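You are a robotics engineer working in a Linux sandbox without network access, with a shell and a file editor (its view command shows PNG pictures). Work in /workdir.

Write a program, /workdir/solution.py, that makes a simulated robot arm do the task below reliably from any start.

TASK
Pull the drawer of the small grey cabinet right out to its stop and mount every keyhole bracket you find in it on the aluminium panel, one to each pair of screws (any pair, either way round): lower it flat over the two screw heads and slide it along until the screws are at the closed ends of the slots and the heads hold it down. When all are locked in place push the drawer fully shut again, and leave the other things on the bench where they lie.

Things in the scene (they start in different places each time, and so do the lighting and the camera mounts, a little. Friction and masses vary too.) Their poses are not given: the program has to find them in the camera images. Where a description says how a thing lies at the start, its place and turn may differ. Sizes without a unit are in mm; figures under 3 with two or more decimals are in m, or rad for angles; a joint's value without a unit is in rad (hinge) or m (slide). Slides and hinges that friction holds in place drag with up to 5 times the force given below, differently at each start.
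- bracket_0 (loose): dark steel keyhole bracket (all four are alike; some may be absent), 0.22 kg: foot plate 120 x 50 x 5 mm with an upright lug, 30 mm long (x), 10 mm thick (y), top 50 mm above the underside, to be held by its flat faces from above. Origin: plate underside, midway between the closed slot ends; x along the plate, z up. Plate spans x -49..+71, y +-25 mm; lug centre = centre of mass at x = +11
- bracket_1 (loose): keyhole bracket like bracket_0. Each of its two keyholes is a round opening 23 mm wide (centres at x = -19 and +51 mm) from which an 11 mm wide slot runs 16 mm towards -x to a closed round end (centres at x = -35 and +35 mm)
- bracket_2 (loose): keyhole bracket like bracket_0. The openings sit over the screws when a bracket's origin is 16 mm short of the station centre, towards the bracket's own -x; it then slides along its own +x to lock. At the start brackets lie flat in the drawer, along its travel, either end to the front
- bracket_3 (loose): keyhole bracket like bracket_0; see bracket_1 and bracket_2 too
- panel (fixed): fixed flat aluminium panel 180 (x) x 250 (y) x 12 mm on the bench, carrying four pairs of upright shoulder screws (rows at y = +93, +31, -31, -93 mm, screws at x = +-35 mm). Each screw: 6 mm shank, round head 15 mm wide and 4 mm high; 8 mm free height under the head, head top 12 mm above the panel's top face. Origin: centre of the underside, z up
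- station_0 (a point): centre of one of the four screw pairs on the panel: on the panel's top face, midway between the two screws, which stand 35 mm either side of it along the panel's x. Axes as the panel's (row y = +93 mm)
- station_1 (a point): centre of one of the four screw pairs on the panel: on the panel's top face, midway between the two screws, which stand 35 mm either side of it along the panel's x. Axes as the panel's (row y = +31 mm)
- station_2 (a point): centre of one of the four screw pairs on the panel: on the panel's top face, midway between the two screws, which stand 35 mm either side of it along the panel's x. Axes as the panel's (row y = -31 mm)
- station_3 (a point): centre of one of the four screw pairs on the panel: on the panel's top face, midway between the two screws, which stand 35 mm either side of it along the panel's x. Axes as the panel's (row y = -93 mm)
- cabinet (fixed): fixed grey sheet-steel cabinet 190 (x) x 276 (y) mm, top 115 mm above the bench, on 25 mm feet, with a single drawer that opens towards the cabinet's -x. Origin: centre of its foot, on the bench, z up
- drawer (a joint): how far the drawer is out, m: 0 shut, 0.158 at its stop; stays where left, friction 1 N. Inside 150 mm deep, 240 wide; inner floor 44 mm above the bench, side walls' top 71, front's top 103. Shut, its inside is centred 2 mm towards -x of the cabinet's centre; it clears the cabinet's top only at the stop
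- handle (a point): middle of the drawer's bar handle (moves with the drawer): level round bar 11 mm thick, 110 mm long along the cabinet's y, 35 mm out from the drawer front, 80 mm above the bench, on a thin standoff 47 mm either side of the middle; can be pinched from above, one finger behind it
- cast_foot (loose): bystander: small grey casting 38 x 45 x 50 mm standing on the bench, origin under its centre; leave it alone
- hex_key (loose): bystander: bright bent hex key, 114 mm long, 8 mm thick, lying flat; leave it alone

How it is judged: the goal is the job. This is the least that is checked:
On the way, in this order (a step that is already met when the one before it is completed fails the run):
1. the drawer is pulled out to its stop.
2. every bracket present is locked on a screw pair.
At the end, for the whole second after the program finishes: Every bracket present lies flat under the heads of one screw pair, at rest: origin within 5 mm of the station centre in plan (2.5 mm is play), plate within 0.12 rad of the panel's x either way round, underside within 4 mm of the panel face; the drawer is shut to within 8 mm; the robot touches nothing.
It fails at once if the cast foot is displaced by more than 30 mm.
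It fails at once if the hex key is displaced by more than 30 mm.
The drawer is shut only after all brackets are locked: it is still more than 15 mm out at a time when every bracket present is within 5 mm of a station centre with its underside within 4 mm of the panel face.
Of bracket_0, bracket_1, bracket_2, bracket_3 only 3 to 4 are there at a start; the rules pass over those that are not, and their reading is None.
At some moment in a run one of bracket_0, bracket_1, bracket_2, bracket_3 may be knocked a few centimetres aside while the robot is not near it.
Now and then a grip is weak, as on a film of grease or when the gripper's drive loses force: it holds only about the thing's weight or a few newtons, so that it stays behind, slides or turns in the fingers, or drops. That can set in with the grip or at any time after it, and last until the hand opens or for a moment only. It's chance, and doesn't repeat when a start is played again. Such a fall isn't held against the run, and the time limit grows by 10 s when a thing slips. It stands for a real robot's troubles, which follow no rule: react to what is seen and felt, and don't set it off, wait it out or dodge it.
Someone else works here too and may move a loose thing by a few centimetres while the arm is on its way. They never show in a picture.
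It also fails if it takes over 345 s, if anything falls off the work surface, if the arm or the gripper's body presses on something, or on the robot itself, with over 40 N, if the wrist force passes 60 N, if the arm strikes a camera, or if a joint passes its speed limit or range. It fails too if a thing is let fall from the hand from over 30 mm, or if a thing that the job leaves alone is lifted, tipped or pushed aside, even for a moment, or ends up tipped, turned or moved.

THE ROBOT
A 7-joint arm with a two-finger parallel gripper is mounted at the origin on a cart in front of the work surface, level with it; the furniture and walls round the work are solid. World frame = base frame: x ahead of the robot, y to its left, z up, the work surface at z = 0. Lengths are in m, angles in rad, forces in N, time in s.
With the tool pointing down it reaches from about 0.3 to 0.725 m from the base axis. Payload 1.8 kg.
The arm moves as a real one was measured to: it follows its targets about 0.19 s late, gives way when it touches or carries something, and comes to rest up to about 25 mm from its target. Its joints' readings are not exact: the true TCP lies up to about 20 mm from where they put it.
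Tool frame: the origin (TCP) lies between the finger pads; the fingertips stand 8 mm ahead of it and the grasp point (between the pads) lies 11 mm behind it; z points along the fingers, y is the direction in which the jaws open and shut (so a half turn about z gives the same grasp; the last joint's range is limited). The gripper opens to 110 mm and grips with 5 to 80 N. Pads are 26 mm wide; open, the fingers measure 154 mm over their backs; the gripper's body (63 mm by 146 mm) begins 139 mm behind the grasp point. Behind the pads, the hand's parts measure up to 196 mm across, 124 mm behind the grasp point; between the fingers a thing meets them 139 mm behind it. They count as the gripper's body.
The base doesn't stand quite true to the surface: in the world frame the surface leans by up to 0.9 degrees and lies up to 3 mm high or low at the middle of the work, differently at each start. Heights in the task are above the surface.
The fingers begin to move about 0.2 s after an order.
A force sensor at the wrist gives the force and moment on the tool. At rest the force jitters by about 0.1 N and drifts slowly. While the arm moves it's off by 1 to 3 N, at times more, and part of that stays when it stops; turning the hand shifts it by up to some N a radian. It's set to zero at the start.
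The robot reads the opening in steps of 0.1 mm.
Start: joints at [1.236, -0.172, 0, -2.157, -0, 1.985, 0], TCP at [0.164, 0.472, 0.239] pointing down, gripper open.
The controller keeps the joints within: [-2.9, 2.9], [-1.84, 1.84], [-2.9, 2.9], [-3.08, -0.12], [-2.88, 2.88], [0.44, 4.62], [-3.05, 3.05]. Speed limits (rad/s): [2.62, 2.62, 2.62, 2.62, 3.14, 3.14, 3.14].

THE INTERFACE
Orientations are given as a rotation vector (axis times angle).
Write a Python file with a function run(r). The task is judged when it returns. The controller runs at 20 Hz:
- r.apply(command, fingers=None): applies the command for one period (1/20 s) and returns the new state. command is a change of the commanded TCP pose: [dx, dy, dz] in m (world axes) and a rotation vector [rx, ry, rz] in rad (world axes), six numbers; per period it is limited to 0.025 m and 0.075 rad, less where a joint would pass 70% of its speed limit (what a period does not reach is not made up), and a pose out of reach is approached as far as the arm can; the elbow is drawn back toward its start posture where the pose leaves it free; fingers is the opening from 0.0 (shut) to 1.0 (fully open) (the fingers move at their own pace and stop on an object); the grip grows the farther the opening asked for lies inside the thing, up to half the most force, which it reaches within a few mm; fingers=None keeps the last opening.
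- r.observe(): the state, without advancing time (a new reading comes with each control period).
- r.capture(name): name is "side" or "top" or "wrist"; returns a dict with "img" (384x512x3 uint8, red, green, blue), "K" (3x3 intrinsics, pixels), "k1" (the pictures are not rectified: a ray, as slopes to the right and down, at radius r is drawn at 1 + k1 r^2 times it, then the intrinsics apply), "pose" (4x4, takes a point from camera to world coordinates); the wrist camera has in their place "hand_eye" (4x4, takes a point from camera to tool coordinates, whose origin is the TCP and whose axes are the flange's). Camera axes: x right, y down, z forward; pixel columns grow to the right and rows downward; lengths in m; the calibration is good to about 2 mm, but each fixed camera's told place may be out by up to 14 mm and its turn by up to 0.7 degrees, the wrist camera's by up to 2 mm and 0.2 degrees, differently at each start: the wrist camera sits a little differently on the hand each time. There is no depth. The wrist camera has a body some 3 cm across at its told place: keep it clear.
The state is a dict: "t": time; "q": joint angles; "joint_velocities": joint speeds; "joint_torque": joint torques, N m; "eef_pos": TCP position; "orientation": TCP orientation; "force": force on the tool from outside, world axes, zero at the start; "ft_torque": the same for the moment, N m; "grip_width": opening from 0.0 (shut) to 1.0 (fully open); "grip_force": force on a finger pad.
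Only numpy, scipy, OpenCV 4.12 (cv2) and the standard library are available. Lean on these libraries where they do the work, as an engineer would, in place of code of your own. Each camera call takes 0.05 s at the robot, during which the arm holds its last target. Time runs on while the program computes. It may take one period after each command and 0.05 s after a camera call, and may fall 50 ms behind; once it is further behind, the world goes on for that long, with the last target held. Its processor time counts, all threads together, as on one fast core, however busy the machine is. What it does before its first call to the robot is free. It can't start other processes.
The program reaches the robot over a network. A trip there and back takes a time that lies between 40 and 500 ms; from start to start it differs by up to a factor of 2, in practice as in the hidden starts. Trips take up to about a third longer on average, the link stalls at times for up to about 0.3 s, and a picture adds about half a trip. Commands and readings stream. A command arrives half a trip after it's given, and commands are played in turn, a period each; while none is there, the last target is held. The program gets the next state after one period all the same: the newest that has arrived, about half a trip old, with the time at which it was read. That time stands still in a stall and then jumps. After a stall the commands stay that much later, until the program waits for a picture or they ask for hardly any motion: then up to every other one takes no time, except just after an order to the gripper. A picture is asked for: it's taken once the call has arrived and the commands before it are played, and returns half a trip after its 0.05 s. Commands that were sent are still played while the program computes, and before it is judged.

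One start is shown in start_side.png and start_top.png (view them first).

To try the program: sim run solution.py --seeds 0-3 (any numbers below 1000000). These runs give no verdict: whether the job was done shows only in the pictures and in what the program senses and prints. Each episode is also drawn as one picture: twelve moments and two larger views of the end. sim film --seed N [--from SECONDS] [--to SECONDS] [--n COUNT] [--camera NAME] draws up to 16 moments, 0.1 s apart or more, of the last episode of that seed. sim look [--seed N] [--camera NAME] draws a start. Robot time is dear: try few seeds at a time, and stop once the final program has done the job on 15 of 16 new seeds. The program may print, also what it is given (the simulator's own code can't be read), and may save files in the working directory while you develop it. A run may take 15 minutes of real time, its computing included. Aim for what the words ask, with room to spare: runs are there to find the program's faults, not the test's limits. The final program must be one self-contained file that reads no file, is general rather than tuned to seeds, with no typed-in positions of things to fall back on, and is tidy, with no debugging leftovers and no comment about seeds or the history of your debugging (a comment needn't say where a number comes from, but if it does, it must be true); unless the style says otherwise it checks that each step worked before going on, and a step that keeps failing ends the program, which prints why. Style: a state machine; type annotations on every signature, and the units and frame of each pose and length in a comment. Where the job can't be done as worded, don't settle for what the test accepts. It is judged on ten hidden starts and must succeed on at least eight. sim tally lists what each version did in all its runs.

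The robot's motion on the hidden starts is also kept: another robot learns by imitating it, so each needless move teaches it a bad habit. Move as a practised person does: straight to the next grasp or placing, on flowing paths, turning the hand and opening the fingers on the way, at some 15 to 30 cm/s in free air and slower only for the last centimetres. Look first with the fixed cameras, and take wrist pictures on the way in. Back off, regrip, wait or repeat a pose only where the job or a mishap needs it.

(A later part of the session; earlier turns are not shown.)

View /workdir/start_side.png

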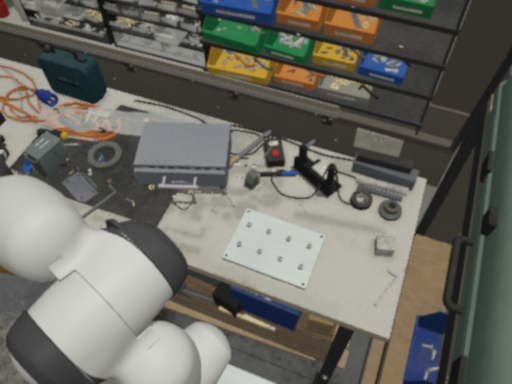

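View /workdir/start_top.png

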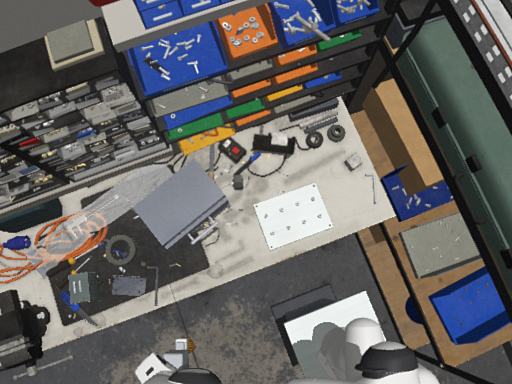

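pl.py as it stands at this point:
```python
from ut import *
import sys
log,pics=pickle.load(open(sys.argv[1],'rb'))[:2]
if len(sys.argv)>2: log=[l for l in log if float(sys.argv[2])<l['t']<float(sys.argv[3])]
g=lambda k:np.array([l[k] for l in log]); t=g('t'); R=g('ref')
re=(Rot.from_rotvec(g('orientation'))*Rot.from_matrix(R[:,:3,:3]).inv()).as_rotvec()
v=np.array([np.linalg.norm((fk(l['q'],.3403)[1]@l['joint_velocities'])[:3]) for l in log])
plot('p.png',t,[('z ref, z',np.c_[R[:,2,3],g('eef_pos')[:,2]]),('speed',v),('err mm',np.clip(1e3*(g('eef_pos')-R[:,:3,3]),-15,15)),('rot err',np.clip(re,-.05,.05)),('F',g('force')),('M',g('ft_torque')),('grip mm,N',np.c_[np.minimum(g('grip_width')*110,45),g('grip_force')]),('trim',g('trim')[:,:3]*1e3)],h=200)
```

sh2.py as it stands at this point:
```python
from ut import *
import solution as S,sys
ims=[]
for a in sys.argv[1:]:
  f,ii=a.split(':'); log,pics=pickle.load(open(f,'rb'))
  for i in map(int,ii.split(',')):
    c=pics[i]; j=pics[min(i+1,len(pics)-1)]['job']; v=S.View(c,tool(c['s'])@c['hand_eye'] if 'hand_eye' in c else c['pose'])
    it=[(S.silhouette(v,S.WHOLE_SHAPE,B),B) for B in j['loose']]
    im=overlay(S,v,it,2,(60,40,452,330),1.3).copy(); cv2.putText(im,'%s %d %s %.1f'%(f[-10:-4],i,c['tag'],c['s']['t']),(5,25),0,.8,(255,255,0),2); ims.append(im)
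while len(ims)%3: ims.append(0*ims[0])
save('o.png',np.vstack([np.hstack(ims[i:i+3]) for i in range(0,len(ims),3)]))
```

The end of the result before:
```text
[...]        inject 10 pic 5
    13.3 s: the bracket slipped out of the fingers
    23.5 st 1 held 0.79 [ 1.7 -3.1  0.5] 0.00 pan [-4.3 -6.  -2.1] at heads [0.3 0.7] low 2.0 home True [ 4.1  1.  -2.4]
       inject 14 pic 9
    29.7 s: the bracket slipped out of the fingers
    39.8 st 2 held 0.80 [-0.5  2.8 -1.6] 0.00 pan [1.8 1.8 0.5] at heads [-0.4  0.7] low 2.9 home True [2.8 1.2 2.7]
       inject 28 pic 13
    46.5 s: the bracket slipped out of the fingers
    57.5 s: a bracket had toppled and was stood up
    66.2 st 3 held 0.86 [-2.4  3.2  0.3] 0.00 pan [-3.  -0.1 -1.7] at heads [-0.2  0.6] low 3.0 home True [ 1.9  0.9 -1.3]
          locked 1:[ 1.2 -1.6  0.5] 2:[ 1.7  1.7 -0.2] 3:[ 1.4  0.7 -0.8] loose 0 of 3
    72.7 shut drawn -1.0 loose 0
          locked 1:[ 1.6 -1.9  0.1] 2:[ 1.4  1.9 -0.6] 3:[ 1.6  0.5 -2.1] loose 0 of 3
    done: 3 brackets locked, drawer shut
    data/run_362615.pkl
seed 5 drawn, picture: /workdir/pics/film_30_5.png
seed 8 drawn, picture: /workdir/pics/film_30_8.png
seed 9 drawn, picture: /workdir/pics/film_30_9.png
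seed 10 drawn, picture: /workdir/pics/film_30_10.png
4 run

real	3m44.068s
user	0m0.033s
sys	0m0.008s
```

```bash
cd /workdir; for f in 84354 254823 143640 362615; do cp data/run_$f.pkl keep/c$f.pkl; done; python3 - <<'E'
import pickle
for f in ('84354','254823'):
    log,pics=pickle.load(open('data/run_%s.pkl'%f,'rb')); print([(i,c['tag'],round(c['s']['t'],1)) for i,c in enumerate(pics)])
E
python3 pl.py keep/c84354.pkl 19 37; python3 sh2.py keep/c254823.pkl:5,6,7 keep/c84354.pkl:7,8,9,11,12,13,14,15,16
```

View /workdir/o.png

View /workdir/p.png

```text
[(0, 'survey', 0.2), (1, 'survey', 0.4), (2, 'grasp_handle', 3.2), (3, 'pull', 7.7), (4, 'approach', 10.2), (5, 'find', 15.2), (6, 'approach', 16.6), (7, 'approach', 32.1), (8, 'approach', 36.8), (9, 'seat', 42.9), (10, 'approach', 48.7), (11, 'find', 55.0), (12, 'find', 57.6), (13, 'find', 60.7), (14, 'approach', 63.8), (15, 'find', 65.5), (16, 'find', 68.7), (17, 'find', 71.7), (18, 'find', 75.7), (19, 'approach', 77.7), (20, 'approach', 89.1), (21, 'approach', 95.3), (22, 'seat', 101.3), (23, 'approach', 107.6), (24, 'seat', 117.3), (25, 'approach', 123.1), (26, 'find', 126.7), (27, 'approach', 128.1), (28, 'seat', 132.2), (29, 'release', 135.6), (30, 'reach_front', 138.8), (31, 'shut', 142.4), (32, 'shut', 142.6), (33, 'end', 142.8), (34, 'end', 143.1)]
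[(0, 'survey', 0.2), (1, 'survey', 0.4), (2, 'grasp_handle', 3.4), (3, 'pull', 7.8), (4, 'approach', 10.3), (5, 'find', 15.4), (6, 'find', 18.0), (7, 'approach', 21.4), (8, 'find', 22.3), (9, 'find', 25.1), (10, 'approach', 28.4), (11, 'find', 29.4), (12, 'find', 32.3), (13, 'approach', 35.4), (14, 'find', 36.5), (15, 'find', 39.3), (16, 'approach', 42.5), (17, 'find', 43.5), (18, 'find', 46.3), (19, 'approach', 49.4), (20, 'end', 50.0), (21, 'end', 50.2)]
```

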